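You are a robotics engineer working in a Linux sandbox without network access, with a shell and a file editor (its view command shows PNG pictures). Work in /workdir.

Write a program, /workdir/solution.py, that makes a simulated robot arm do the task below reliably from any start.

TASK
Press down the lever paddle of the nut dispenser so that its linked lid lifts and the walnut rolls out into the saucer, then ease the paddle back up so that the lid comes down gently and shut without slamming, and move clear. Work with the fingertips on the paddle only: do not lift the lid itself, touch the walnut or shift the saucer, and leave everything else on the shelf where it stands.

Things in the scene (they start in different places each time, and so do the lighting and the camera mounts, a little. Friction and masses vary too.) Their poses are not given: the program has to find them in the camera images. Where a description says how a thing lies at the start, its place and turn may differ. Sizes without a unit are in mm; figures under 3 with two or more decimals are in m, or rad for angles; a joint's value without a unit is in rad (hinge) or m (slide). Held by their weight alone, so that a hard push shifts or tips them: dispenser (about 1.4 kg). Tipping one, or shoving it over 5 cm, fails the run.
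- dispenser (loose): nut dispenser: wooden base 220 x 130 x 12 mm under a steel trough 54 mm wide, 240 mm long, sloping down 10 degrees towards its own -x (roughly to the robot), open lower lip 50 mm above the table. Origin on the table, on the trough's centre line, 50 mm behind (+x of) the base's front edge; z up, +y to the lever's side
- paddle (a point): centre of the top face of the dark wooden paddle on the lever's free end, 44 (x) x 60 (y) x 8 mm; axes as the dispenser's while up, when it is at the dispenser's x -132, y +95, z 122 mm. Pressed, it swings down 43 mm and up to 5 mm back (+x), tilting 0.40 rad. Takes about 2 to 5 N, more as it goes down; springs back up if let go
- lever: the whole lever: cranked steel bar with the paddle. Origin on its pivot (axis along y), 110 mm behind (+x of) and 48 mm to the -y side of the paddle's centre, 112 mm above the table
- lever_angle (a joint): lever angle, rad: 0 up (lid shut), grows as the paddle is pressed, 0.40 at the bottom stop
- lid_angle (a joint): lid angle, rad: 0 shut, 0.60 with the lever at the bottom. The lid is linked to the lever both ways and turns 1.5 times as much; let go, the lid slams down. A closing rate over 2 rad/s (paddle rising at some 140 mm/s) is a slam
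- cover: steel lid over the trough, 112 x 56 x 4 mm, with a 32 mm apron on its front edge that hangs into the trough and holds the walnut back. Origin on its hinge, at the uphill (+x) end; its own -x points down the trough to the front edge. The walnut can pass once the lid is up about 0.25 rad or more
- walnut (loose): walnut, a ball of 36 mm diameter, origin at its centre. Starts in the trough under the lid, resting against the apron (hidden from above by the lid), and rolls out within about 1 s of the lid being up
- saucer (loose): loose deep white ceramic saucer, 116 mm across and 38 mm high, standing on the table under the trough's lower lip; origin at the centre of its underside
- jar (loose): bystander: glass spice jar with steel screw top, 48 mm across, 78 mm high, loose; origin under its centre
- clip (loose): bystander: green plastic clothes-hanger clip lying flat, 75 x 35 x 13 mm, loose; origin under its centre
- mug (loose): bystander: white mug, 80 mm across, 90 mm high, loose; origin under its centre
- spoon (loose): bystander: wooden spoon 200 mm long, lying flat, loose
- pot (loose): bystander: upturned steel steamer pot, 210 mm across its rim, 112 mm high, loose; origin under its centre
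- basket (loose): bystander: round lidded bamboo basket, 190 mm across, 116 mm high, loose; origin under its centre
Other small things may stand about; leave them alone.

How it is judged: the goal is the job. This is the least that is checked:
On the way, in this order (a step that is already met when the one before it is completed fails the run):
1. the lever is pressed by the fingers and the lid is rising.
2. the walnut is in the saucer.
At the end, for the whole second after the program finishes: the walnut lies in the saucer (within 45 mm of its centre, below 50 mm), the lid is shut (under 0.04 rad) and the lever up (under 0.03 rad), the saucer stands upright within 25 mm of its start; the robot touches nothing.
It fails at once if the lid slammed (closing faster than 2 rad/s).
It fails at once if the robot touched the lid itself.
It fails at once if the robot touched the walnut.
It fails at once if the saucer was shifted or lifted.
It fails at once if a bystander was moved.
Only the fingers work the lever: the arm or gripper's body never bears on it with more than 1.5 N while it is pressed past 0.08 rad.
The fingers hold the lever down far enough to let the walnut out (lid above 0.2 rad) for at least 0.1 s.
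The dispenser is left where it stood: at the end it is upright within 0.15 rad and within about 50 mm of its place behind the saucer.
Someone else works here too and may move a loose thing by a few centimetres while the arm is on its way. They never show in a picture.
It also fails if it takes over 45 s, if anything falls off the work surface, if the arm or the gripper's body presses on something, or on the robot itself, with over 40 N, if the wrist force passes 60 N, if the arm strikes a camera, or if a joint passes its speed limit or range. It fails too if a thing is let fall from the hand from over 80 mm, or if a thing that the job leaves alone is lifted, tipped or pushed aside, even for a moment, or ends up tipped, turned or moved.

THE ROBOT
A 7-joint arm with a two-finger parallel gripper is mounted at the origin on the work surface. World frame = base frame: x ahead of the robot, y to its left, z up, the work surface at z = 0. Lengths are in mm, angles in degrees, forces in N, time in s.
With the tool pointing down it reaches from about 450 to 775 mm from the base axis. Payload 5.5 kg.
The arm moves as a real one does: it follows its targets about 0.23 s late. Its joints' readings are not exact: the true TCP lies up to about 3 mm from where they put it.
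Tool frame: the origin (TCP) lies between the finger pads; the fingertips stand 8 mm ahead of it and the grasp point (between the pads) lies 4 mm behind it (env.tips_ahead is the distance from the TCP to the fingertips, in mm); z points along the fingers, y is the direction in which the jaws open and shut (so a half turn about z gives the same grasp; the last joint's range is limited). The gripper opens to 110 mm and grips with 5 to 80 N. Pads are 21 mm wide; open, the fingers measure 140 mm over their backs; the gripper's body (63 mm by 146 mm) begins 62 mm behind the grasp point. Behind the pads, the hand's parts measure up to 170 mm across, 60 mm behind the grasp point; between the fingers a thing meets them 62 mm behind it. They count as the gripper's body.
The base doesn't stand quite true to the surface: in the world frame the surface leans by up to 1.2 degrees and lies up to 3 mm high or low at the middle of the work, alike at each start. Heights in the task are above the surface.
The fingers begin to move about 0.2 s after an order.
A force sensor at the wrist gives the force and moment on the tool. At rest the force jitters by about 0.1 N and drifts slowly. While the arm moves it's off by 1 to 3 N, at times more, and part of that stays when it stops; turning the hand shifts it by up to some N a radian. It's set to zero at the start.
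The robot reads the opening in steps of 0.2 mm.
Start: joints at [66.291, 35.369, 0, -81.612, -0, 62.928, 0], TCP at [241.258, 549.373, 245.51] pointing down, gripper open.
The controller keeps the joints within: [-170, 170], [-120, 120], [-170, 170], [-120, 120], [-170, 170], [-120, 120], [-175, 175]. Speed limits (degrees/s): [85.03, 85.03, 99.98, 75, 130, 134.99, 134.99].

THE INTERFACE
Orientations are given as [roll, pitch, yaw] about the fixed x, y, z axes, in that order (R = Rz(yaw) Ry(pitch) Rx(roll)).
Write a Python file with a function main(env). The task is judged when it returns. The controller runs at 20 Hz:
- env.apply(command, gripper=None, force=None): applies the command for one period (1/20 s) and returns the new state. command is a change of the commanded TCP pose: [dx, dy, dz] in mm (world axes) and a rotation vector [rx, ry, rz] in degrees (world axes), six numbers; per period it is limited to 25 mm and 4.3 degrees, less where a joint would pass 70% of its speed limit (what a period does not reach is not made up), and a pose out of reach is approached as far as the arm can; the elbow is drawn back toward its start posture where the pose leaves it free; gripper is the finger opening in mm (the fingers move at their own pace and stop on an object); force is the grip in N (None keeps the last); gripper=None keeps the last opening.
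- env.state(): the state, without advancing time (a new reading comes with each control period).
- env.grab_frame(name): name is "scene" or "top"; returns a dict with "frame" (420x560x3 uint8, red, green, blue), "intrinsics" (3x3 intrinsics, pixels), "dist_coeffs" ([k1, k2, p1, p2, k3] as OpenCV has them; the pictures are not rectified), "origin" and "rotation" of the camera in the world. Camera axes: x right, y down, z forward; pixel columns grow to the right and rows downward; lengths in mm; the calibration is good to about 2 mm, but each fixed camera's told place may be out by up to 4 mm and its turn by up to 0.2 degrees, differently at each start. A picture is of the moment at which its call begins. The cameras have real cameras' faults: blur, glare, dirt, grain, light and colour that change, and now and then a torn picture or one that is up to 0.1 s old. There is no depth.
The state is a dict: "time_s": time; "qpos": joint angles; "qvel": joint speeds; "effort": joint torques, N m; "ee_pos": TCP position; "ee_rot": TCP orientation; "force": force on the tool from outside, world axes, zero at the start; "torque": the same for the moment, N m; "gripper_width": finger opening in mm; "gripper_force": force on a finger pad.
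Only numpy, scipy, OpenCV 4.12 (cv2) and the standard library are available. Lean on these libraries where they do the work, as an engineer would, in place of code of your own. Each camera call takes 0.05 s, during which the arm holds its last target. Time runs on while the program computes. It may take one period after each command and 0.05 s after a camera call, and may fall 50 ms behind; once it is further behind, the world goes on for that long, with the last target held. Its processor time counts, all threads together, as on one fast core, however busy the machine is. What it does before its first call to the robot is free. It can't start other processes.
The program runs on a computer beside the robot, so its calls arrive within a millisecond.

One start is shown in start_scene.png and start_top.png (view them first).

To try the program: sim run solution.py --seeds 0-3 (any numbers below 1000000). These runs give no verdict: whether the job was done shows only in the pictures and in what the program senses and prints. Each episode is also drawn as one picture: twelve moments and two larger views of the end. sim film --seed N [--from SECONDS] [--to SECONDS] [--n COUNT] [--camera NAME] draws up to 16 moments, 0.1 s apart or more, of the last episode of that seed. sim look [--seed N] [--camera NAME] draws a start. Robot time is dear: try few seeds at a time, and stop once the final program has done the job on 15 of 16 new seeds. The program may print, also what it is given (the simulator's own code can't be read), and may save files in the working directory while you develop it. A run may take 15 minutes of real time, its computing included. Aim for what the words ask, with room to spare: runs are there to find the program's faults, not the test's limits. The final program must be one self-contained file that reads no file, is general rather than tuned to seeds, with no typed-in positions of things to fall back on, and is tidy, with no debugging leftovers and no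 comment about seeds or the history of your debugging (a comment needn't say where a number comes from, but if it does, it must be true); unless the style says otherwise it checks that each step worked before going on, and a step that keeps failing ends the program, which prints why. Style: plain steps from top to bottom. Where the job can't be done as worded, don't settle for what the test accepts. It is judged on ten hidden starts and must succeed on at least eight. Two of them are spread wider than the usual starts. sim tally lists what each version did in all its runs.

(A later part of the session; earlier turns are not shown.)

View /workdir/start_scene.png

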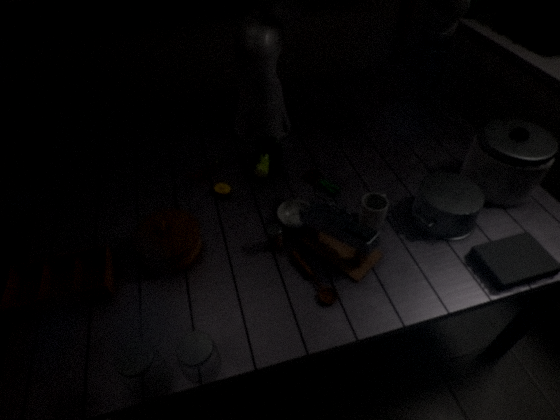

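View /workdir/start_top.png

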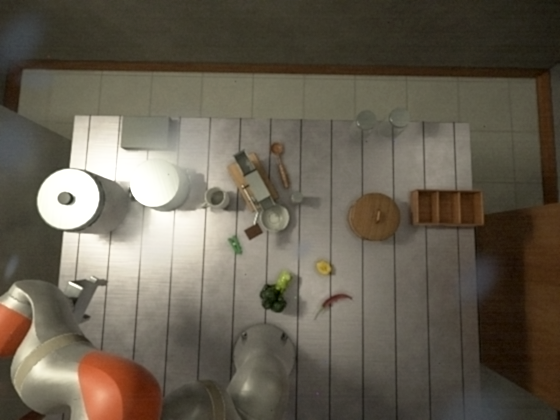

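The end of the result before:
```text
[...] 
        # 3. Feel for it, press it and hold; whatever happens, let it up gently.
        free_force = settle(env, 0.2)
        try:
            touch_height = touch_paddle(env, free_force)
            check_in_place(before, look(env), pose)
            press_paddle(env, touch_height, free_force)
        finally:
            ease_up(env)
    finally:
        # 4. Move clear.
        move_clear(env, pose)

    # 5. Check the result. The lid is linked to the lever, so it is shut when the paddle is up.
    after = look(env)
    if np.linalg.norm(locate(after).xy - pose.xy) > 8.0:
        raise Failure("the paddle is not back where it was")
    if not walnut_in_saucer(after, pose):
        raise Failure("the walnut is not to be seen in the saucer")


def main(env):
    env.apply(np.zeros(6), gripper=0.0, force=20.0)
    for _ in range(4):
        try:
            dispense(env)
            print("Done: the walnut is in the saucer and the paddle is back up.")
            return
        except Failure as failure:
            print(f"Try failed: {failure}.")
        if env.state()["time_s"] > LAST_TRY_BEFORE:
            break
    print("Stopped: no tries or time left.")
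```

```bash
cd /workdir; sim film --seed 129 --from 16 --to 24 --n 4; python3 - <<'E'
import pickle,glob,numpy as np
S,F=pickle.load(open(sorted(glob.glob('data/run_*'))[-1],'rb'))
q=np.array([s['qpos'] for s in S]); print(q.min(0).round(),q.max(0).round())
t=np.array([s['time_s'] for s in S]); z=np.array([s['ee_pos'][2] for s in S]); v=np.diff(z)/np.diff(t); print('max rise on paddle',v[z[1:]<136].max())
S,F=pickle.load(open('data/run_1799215377293369279.pkl','rb')); q=np.array([s['qpos'] for s in S]); print(q.min(0).round(),q.max(0).round())
E
```

View /workdir/pics/film_19_129.png

```text
picture: /workdir/pics/part_1_129.png
[  -3.   15.  -16. -114.   -3.   36.  -33.] [ 66.  35.  10. -82.   6.  63.   0.]
max rise on paddle 27.986645788566477
[ -16.   15.  -17. -114.   -3.   36.  -46.] [ 66.  35.   9. -82.   7.  63.   0.]
```

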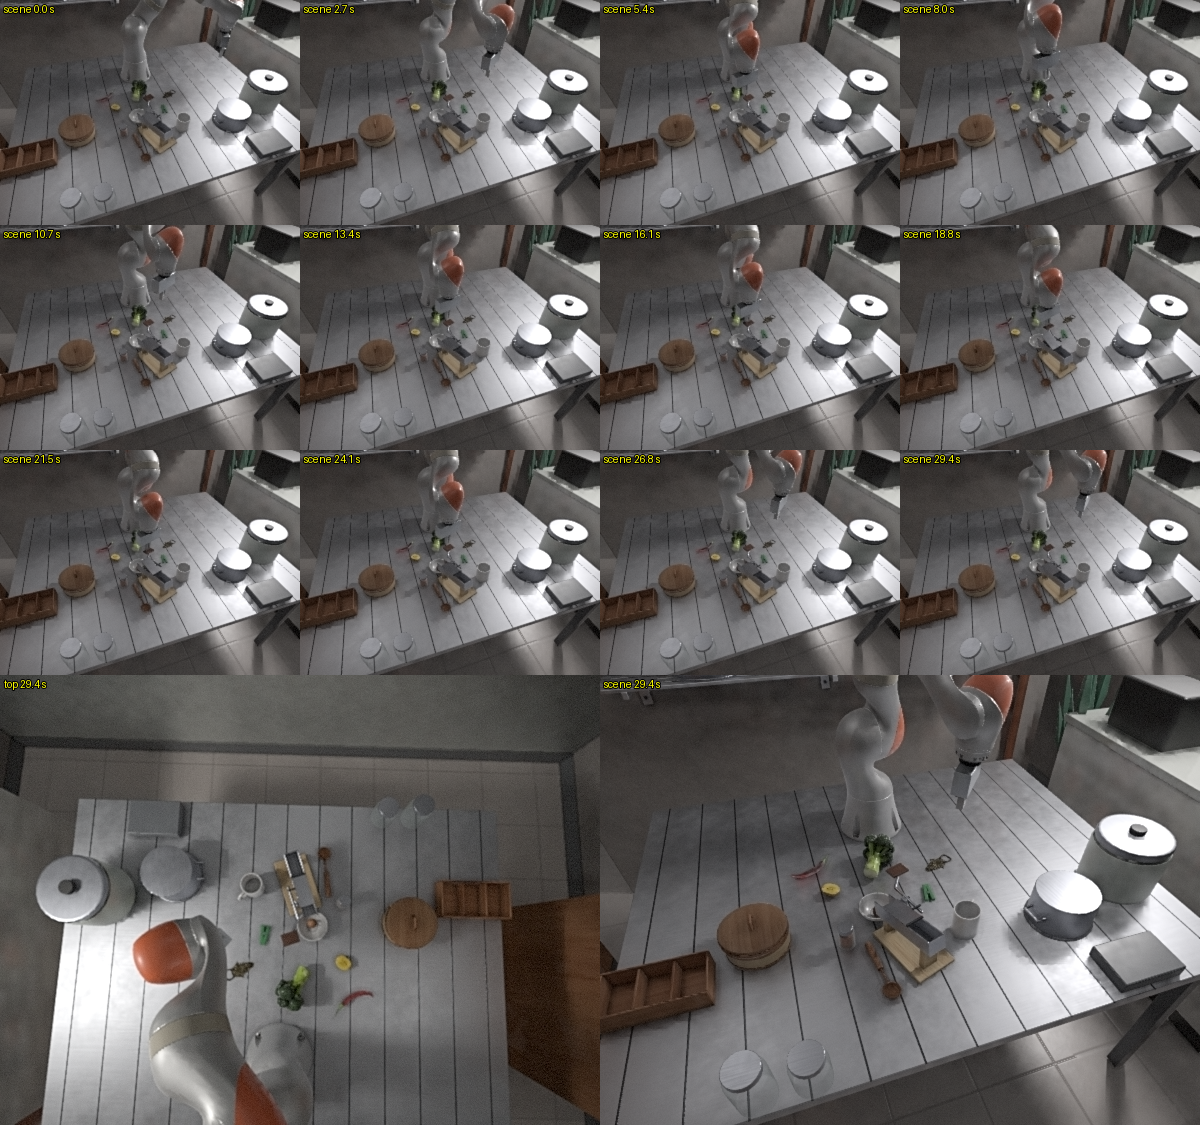

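```bash
cd /workdir; sim run solution.py --seeds 1000-1007
```

```text
seed 1000: ran (22.1 s, 0.35 s of it while the program computed)
  peaks (forces smoothed over 0.04 s; joint_speed as a share of its limit): {'wrist_N': 3.47, 'joint_speed': 0.34}
  printed:
    Paddle at [513. 104.], yaw -30, match 0.74.
    Paddle met at 123 mm and held 31 mm down with 2.7 N.
    Done: the walnut is in the saucer and the paddle is back up.
seed 1001: ran (21.98 s, 0.33 s of it while the program computed)
  peaks (forces smoothed over 0.04 s; joint_speed as a share of its limit): {'wrist_N': 3.34, 'joint_speed': 0.34}
  printed:
    Paddle at [444.  10.], yaw 10, match 0.58.
    Paddle met at 122 mm and held 31 mm down with 2.7 N.
    Done: the walnut is in the saucer and the paddle is back up.
seed 1002: ran (21.87 s, 0.38 s of it while the program computed)
  peaks (forces smoothed over 0.04 s; joint_speed as a share of its limit): {'wrist_N': 3.67, 'joint_speed': 0.34}
  printed:
    Paddle at [475.  48.], yaw -4, match 0.66.
    Paddle met at 122 mm and held 31 mm down with 2.8 N.
    Done: the walnut is in the saucer and the paddle is back up.
seed 1003: ran (22.25 s, 0.35 s of it while the program computed)
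  peaks (forces smoothed over 0.04 s; joint_speed as a share of its limit): {'wrist_N': 3.71, 'joint_speed': 0.36}
  printed:
    Paddle at [431. -51.], yaw 7, match 0.71.
    Paddle met at 121 mm and held 31 mm down with 2.9 N.
    Done: the walnut is in the saucer and the paddle is back up.
seed 1004: ran (22.43 s, 0.33 s of it while the program computed)
  peaks (forces smoothed over 0.04 s; joint_speed as a share of its limit): {'wrist_N': 3.5, 'joint_speed': 0.34}
  printed:
    Paddle at [487. -48.], yaw -5, match 0.86.
    Paddle met at 121 mm and held 31 mm down with 2.7 N.
    Done: the walnut is in the saucer and the paddle is back up.
seed 1005: ran (22.22 s, 0.37 s of it while the program computed)
  peaks (forces smoothed over 0.04 s; joint_speed as a share of its limit): {'wrist_N': 3.36, 'joint_speed': 0.34}
  printed:
    Paddle at [500.   6.], yaw 6, match 0.76.
    Paddle met at 122 mm and held 31 mm down with 2.5 N.
    Done: the walnut is in the saucer and the paddle is back up.
seed 1006: ran (22.06 s, 0.36 s of it while the program computed)
  peaks (forces smoothed over 0.04 s; joint_speed as a share of its limit): {'wrist_N': 3.53, 'joint_speed': 0.34}
  printed:
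    Paddle at [488. 111.], yaw -34, match 0.72.
    Paddle met at 124 mm and held 31 mm down with 3.0 N.
    Done: the walnut is in the saucer and the paddle is back up.
seed 1007: ran (22.15 s, 0.35 s of it while the program computed)
  peaks (forces smoothed over 0.04 s; joint_speed as a share of its limit): {'wrist_N': 4.29, 'joint_speed': 0.34}
  printed:
    Paddle at [562. 150.], yaw -32, match 0.73.
    Paddle met at 124 mm and held 31 mm down with 3.1 N.
    Done: the walnut is in the saucer and the paddle is back up.
seed 1000 drawn, picture: /workdir/pics/film_27_1000.png
seed 1001 drawn, picture: /workdir/pics/film_27_1001.png
seed 1002 drawn, picture: /workdir/pics/film_27_1002.png
seed 1003 drawn, picture: /workdir/pics/film_27_1003.png
seed 1004 drawn, picture: /workdir/pics/film_27_1004.png
seed 1005 drawn, picture: /workdir/pics/film_27_1005.png
seed 1006 drawn, picture: /workdir/pics/film_27_1006.png
seed 1007 drawn, picture: /workdir/pics/film_27_1007.png
8 run
```

```bash
cd /workdir; sim run solution.py --seeds 1008-1015 | grep -v drawn; python3 - <<'E'
import cv2,glob,numpy as np
T=[];U=[]
for s in range(1000,1016):
    im=cv2.imread(glob.glob(f'pics/film_*_{s}.png')[0])
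    a=cv2.resize(im[810:990,200:380],(470,470),interpolation=cv2.INTER_CUBIC); cv2.putText(a,str(s),(4,20),0,.7,(0,255,255),2); T.append(a)
    row=[cv2.resize(im[y+75:y+175,x+105:x+215],(235,214),interpolation=cv2.INTER_CUBIC) for x,y in((0,0),(900,225),(900,450))]
    cv2.putText(row[0],str(s),(4,20),0,.6,(0,255,255),2); U.append(np.hstack(row))
cv2.imwrite('pics/ends.png',np.vstack([np.hstack(T[i:i+4]) for i in range(0,16,4)]))
cv2.imwrite('pics/mid.png',np.vstack([np.hstack(U[i:i+2]) for i in range(0,16,2)]))
E
sim tally
```

View /workdir/pics/ends.png

View /workdir/pics/mid.png

```text
seed 1008: ran (21.38 s, 0.33 s of it while the program computed)
  peaks (forces smoothed over 0.04 s; joint_speed as a share of its limit): {'wrist_N': 4.03, 'joint_speed': 0.34}
  printed:
    Paddle at [432.  99.], yaw 36, match 0.82.
    Paddle met at 123 mm and held 31 mm down with 3.5 N.
    Done: the walnut is in the saucer and the paddle is back up.
seed 1009: ran (21.28 s, 0.33 s of it while the program computed)
  peaks (forces smoothed over 0.04 s; joint_speed as a share of its limit): {'wrist_N': 4.66, 'joint_speed': 0.35}
  printed:
    Paddle at [485. 142.], yaw -7, match 0.59.
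    Paddle met at 124 mm and held 31 mm down with 3.4 N.
    Done: the walnut is in the saucer and the paddle is back up.
seed 1010: ran (22.75 s, 0.4 s of it while the program computed)
  peaks (forces smoothed over 0.04 s; joint_speed as a share of its limit): {'wrist_N': 3.29, 'joint_speed': 0.38}
  printed:
    Paddle at [478. -90.], yaw 37, match 0.76.
    Paddle met at 120 mm and held 31 mm down with 2.9 N.
    Done: the walnut is in the saucer and the paddle is back up.
seed 1011: ran (21.36 s, 0.26 s of it while the program computed)
  peaks (forces smoothed over 0.04 s; joint_speed as a share of its limit): {'wrist_N': 4.78, 'joint_speed': 0.35}
  printed:
    Paddle at [513. 140.], yaw -6, match 0.72.
    Paddle met at 124 mm and held 31 mm down with 3.9 N.
    Done: the walnut is in the saucer and the paddle is back up.
seed 1012: ran (21.52 s, 0.27 s of it while the program computed)
  peaks (forces smoothed over 0.04 s; joint_speed as a share of its limit): {'wrist_N': 3.25, 'joint_speed': 0.35}
  printed:
    Paddle at [425.  42.], yaw 24, match 0.75.
    Paddle met at 123 mm and held 31 mm down with 2.5 N.
    Done: the walnut is in the saucer and the paddle is back up.
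seed 1013: ran (22.4 s, 0.35 s of it while the program computed)
  peaks (forces smoothed over 0.04 s; joint_speed as a share of its limit): {'wrist_N': 3.45, 'joint_speed': 0.34}
  printed:
    Paddle at [543.   7.], yaw 7, match 0.60.
    Paddle met at 122 mm and held 31 mm down with 2.9 N.
    Done: the walnut is in the saucer and the paddle is back up.
seed 1014: ran (21.67 s, 0.42 s of it while the program computed)
  peaks (forces smoothed over 0.04 s; joint_speed as a share of its limit): {'wrist_N': 4.47, 'joint_speed': 0.35}
  printed:
    Paddle at [485.  98.], yaw 34, match 0.66.
    Paddle met at 123 mm and held 31 mm down with 3.3 N.
    Done: the walnut is in the saucer and the paddle is back up.
seed 1015: ran (21.87 s, 0.38 s of it while the program computed)
  peaks (forces smoothed over 0.04 s; joint_speed as a share of its limit): {'wrist_N': 4.29, 'joint_speed': 0.34}
  printed:
    Paddle at [456.  22.], yaw -14, match 0.84.
    Paddle met at 122 mm and held 31 mm down with 3.3 N.
    Done: the walnut is in the saucer and the paddle is back up.
8 run
version 1, cap.py: 6 runs, on seeds 0-5; peak wrist force 0 N, highest fall 0 mm, largest shift of a thing to be left alone 0 mm
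version 2, dev.py: 2 runs, on seeds 0-1; peak wrist force 4 N, highest fall 36 mm, largest shift of a thing to be left alone 0 mm
version 3, dev.py: 6 runs, on seeds 2-7; peak wrist force 4 N, highest fall 38 mm, largest shift of a thing to be left alone 0 mm
version 4, dev.py: 4 runs, on seeds 7,116,129,135; peak wrist force 4 N, highest fall 37 mm, largest shift of a thing to be left alone 0 mm
version 5, dev_shift.py: 1 runs, on seeds 129; peak wrist force 4 N, highest fall 26 mm, largest shift of a thing to be left alone 0 mm
version 6, solution.py as it stands: 16 runs, on seeds 1000-1015; peak wrist force 5 N, highest fall 39 mm, largest shift of a thing to be left alone 0 mm
```

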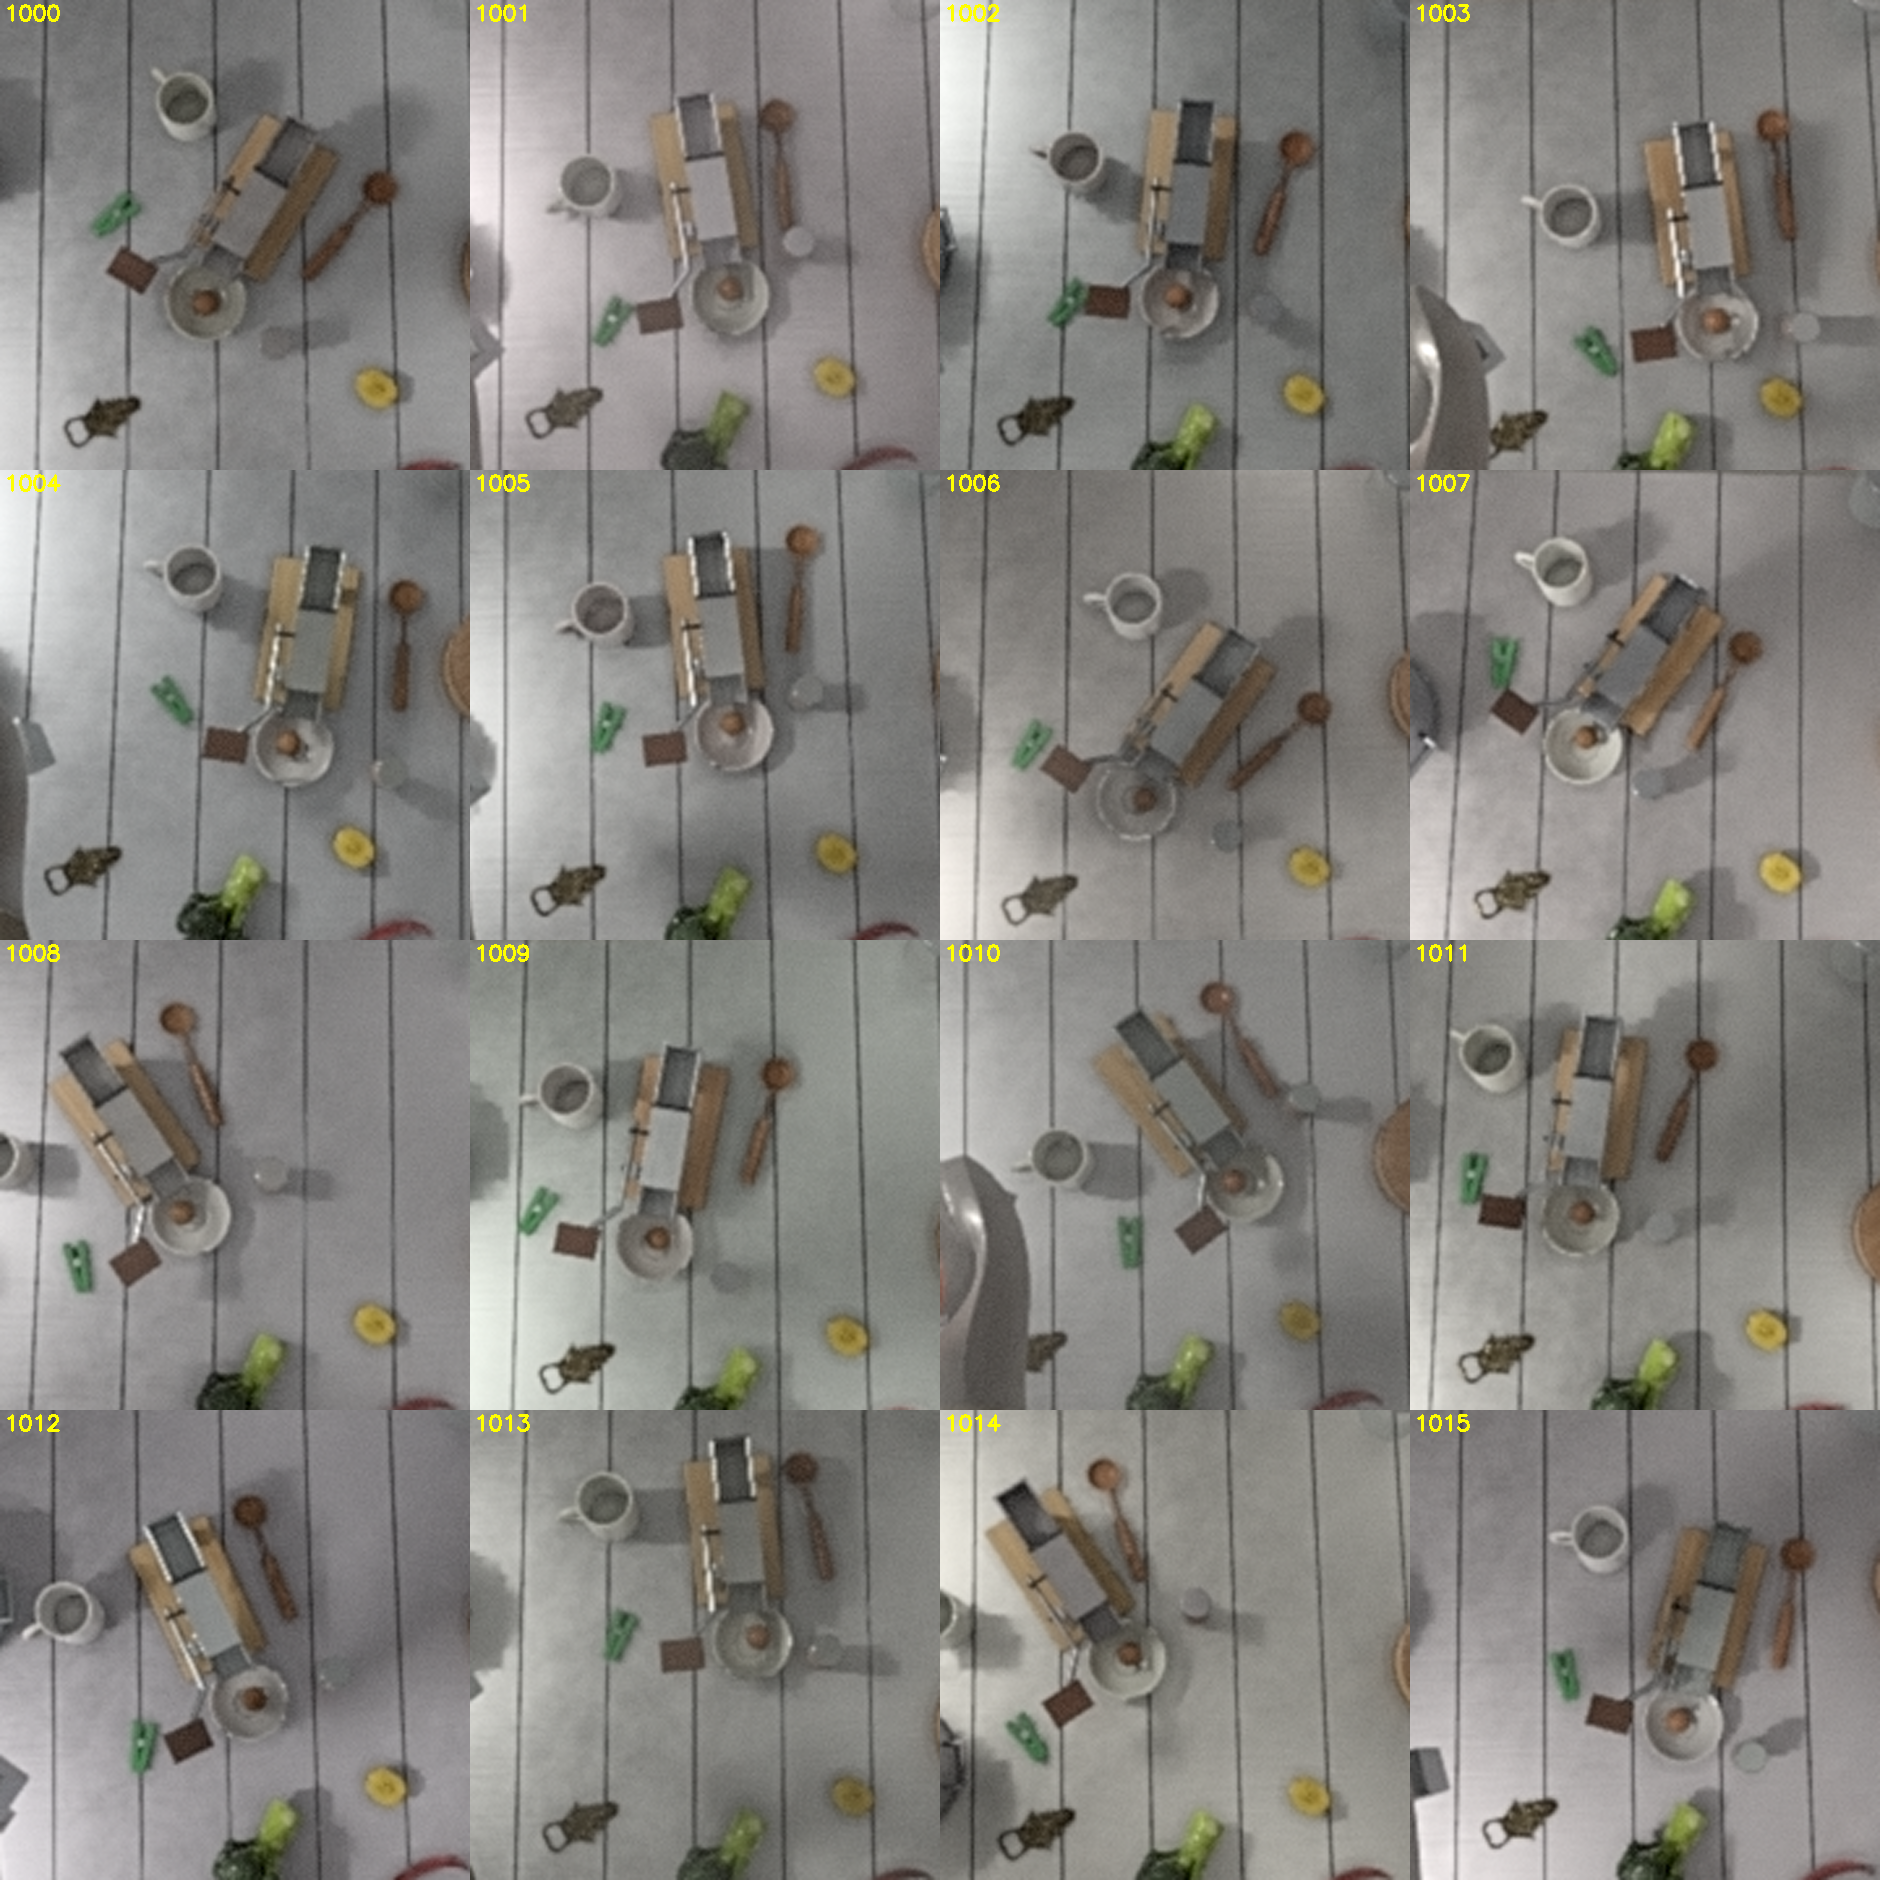

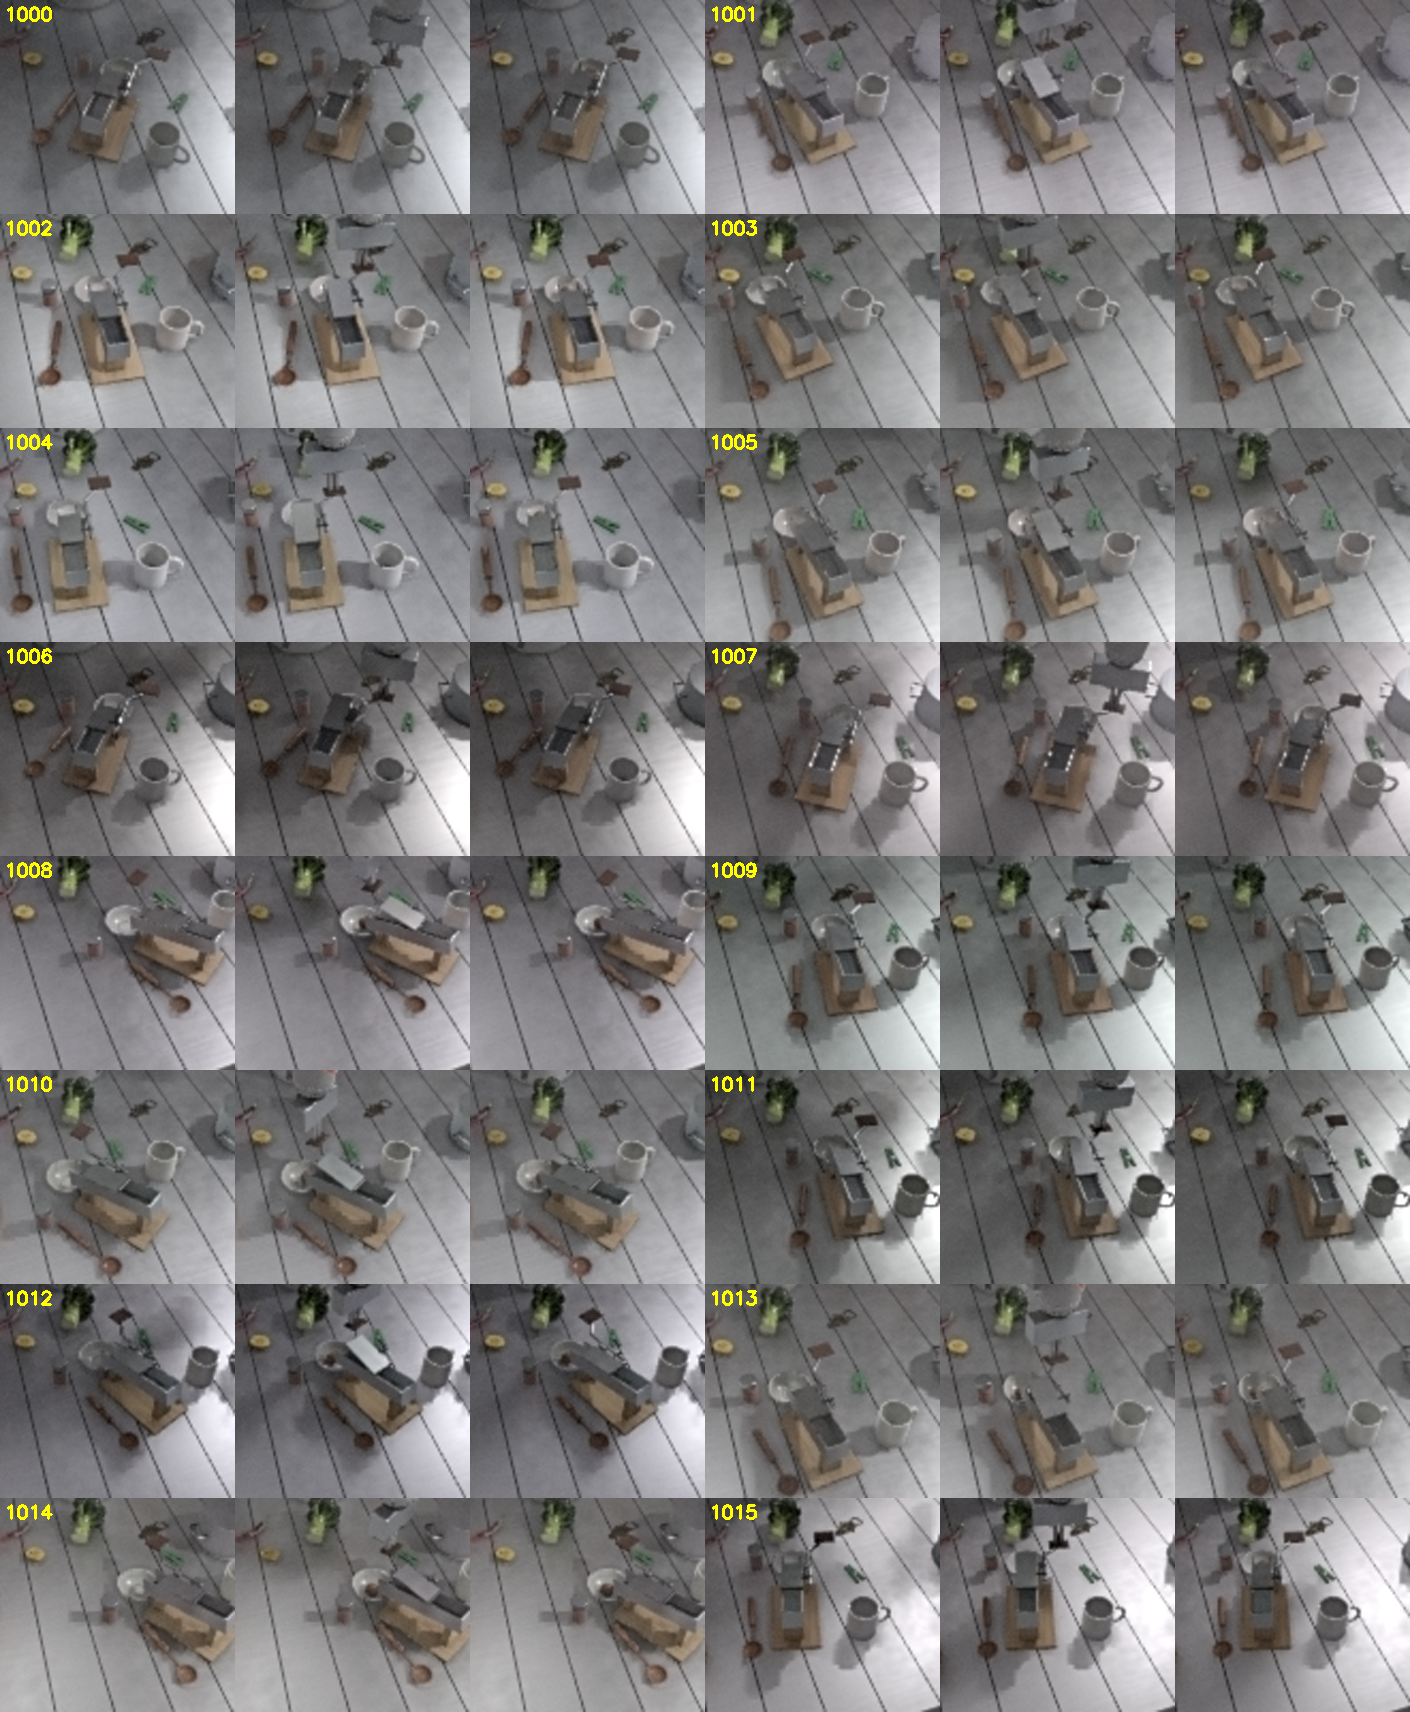

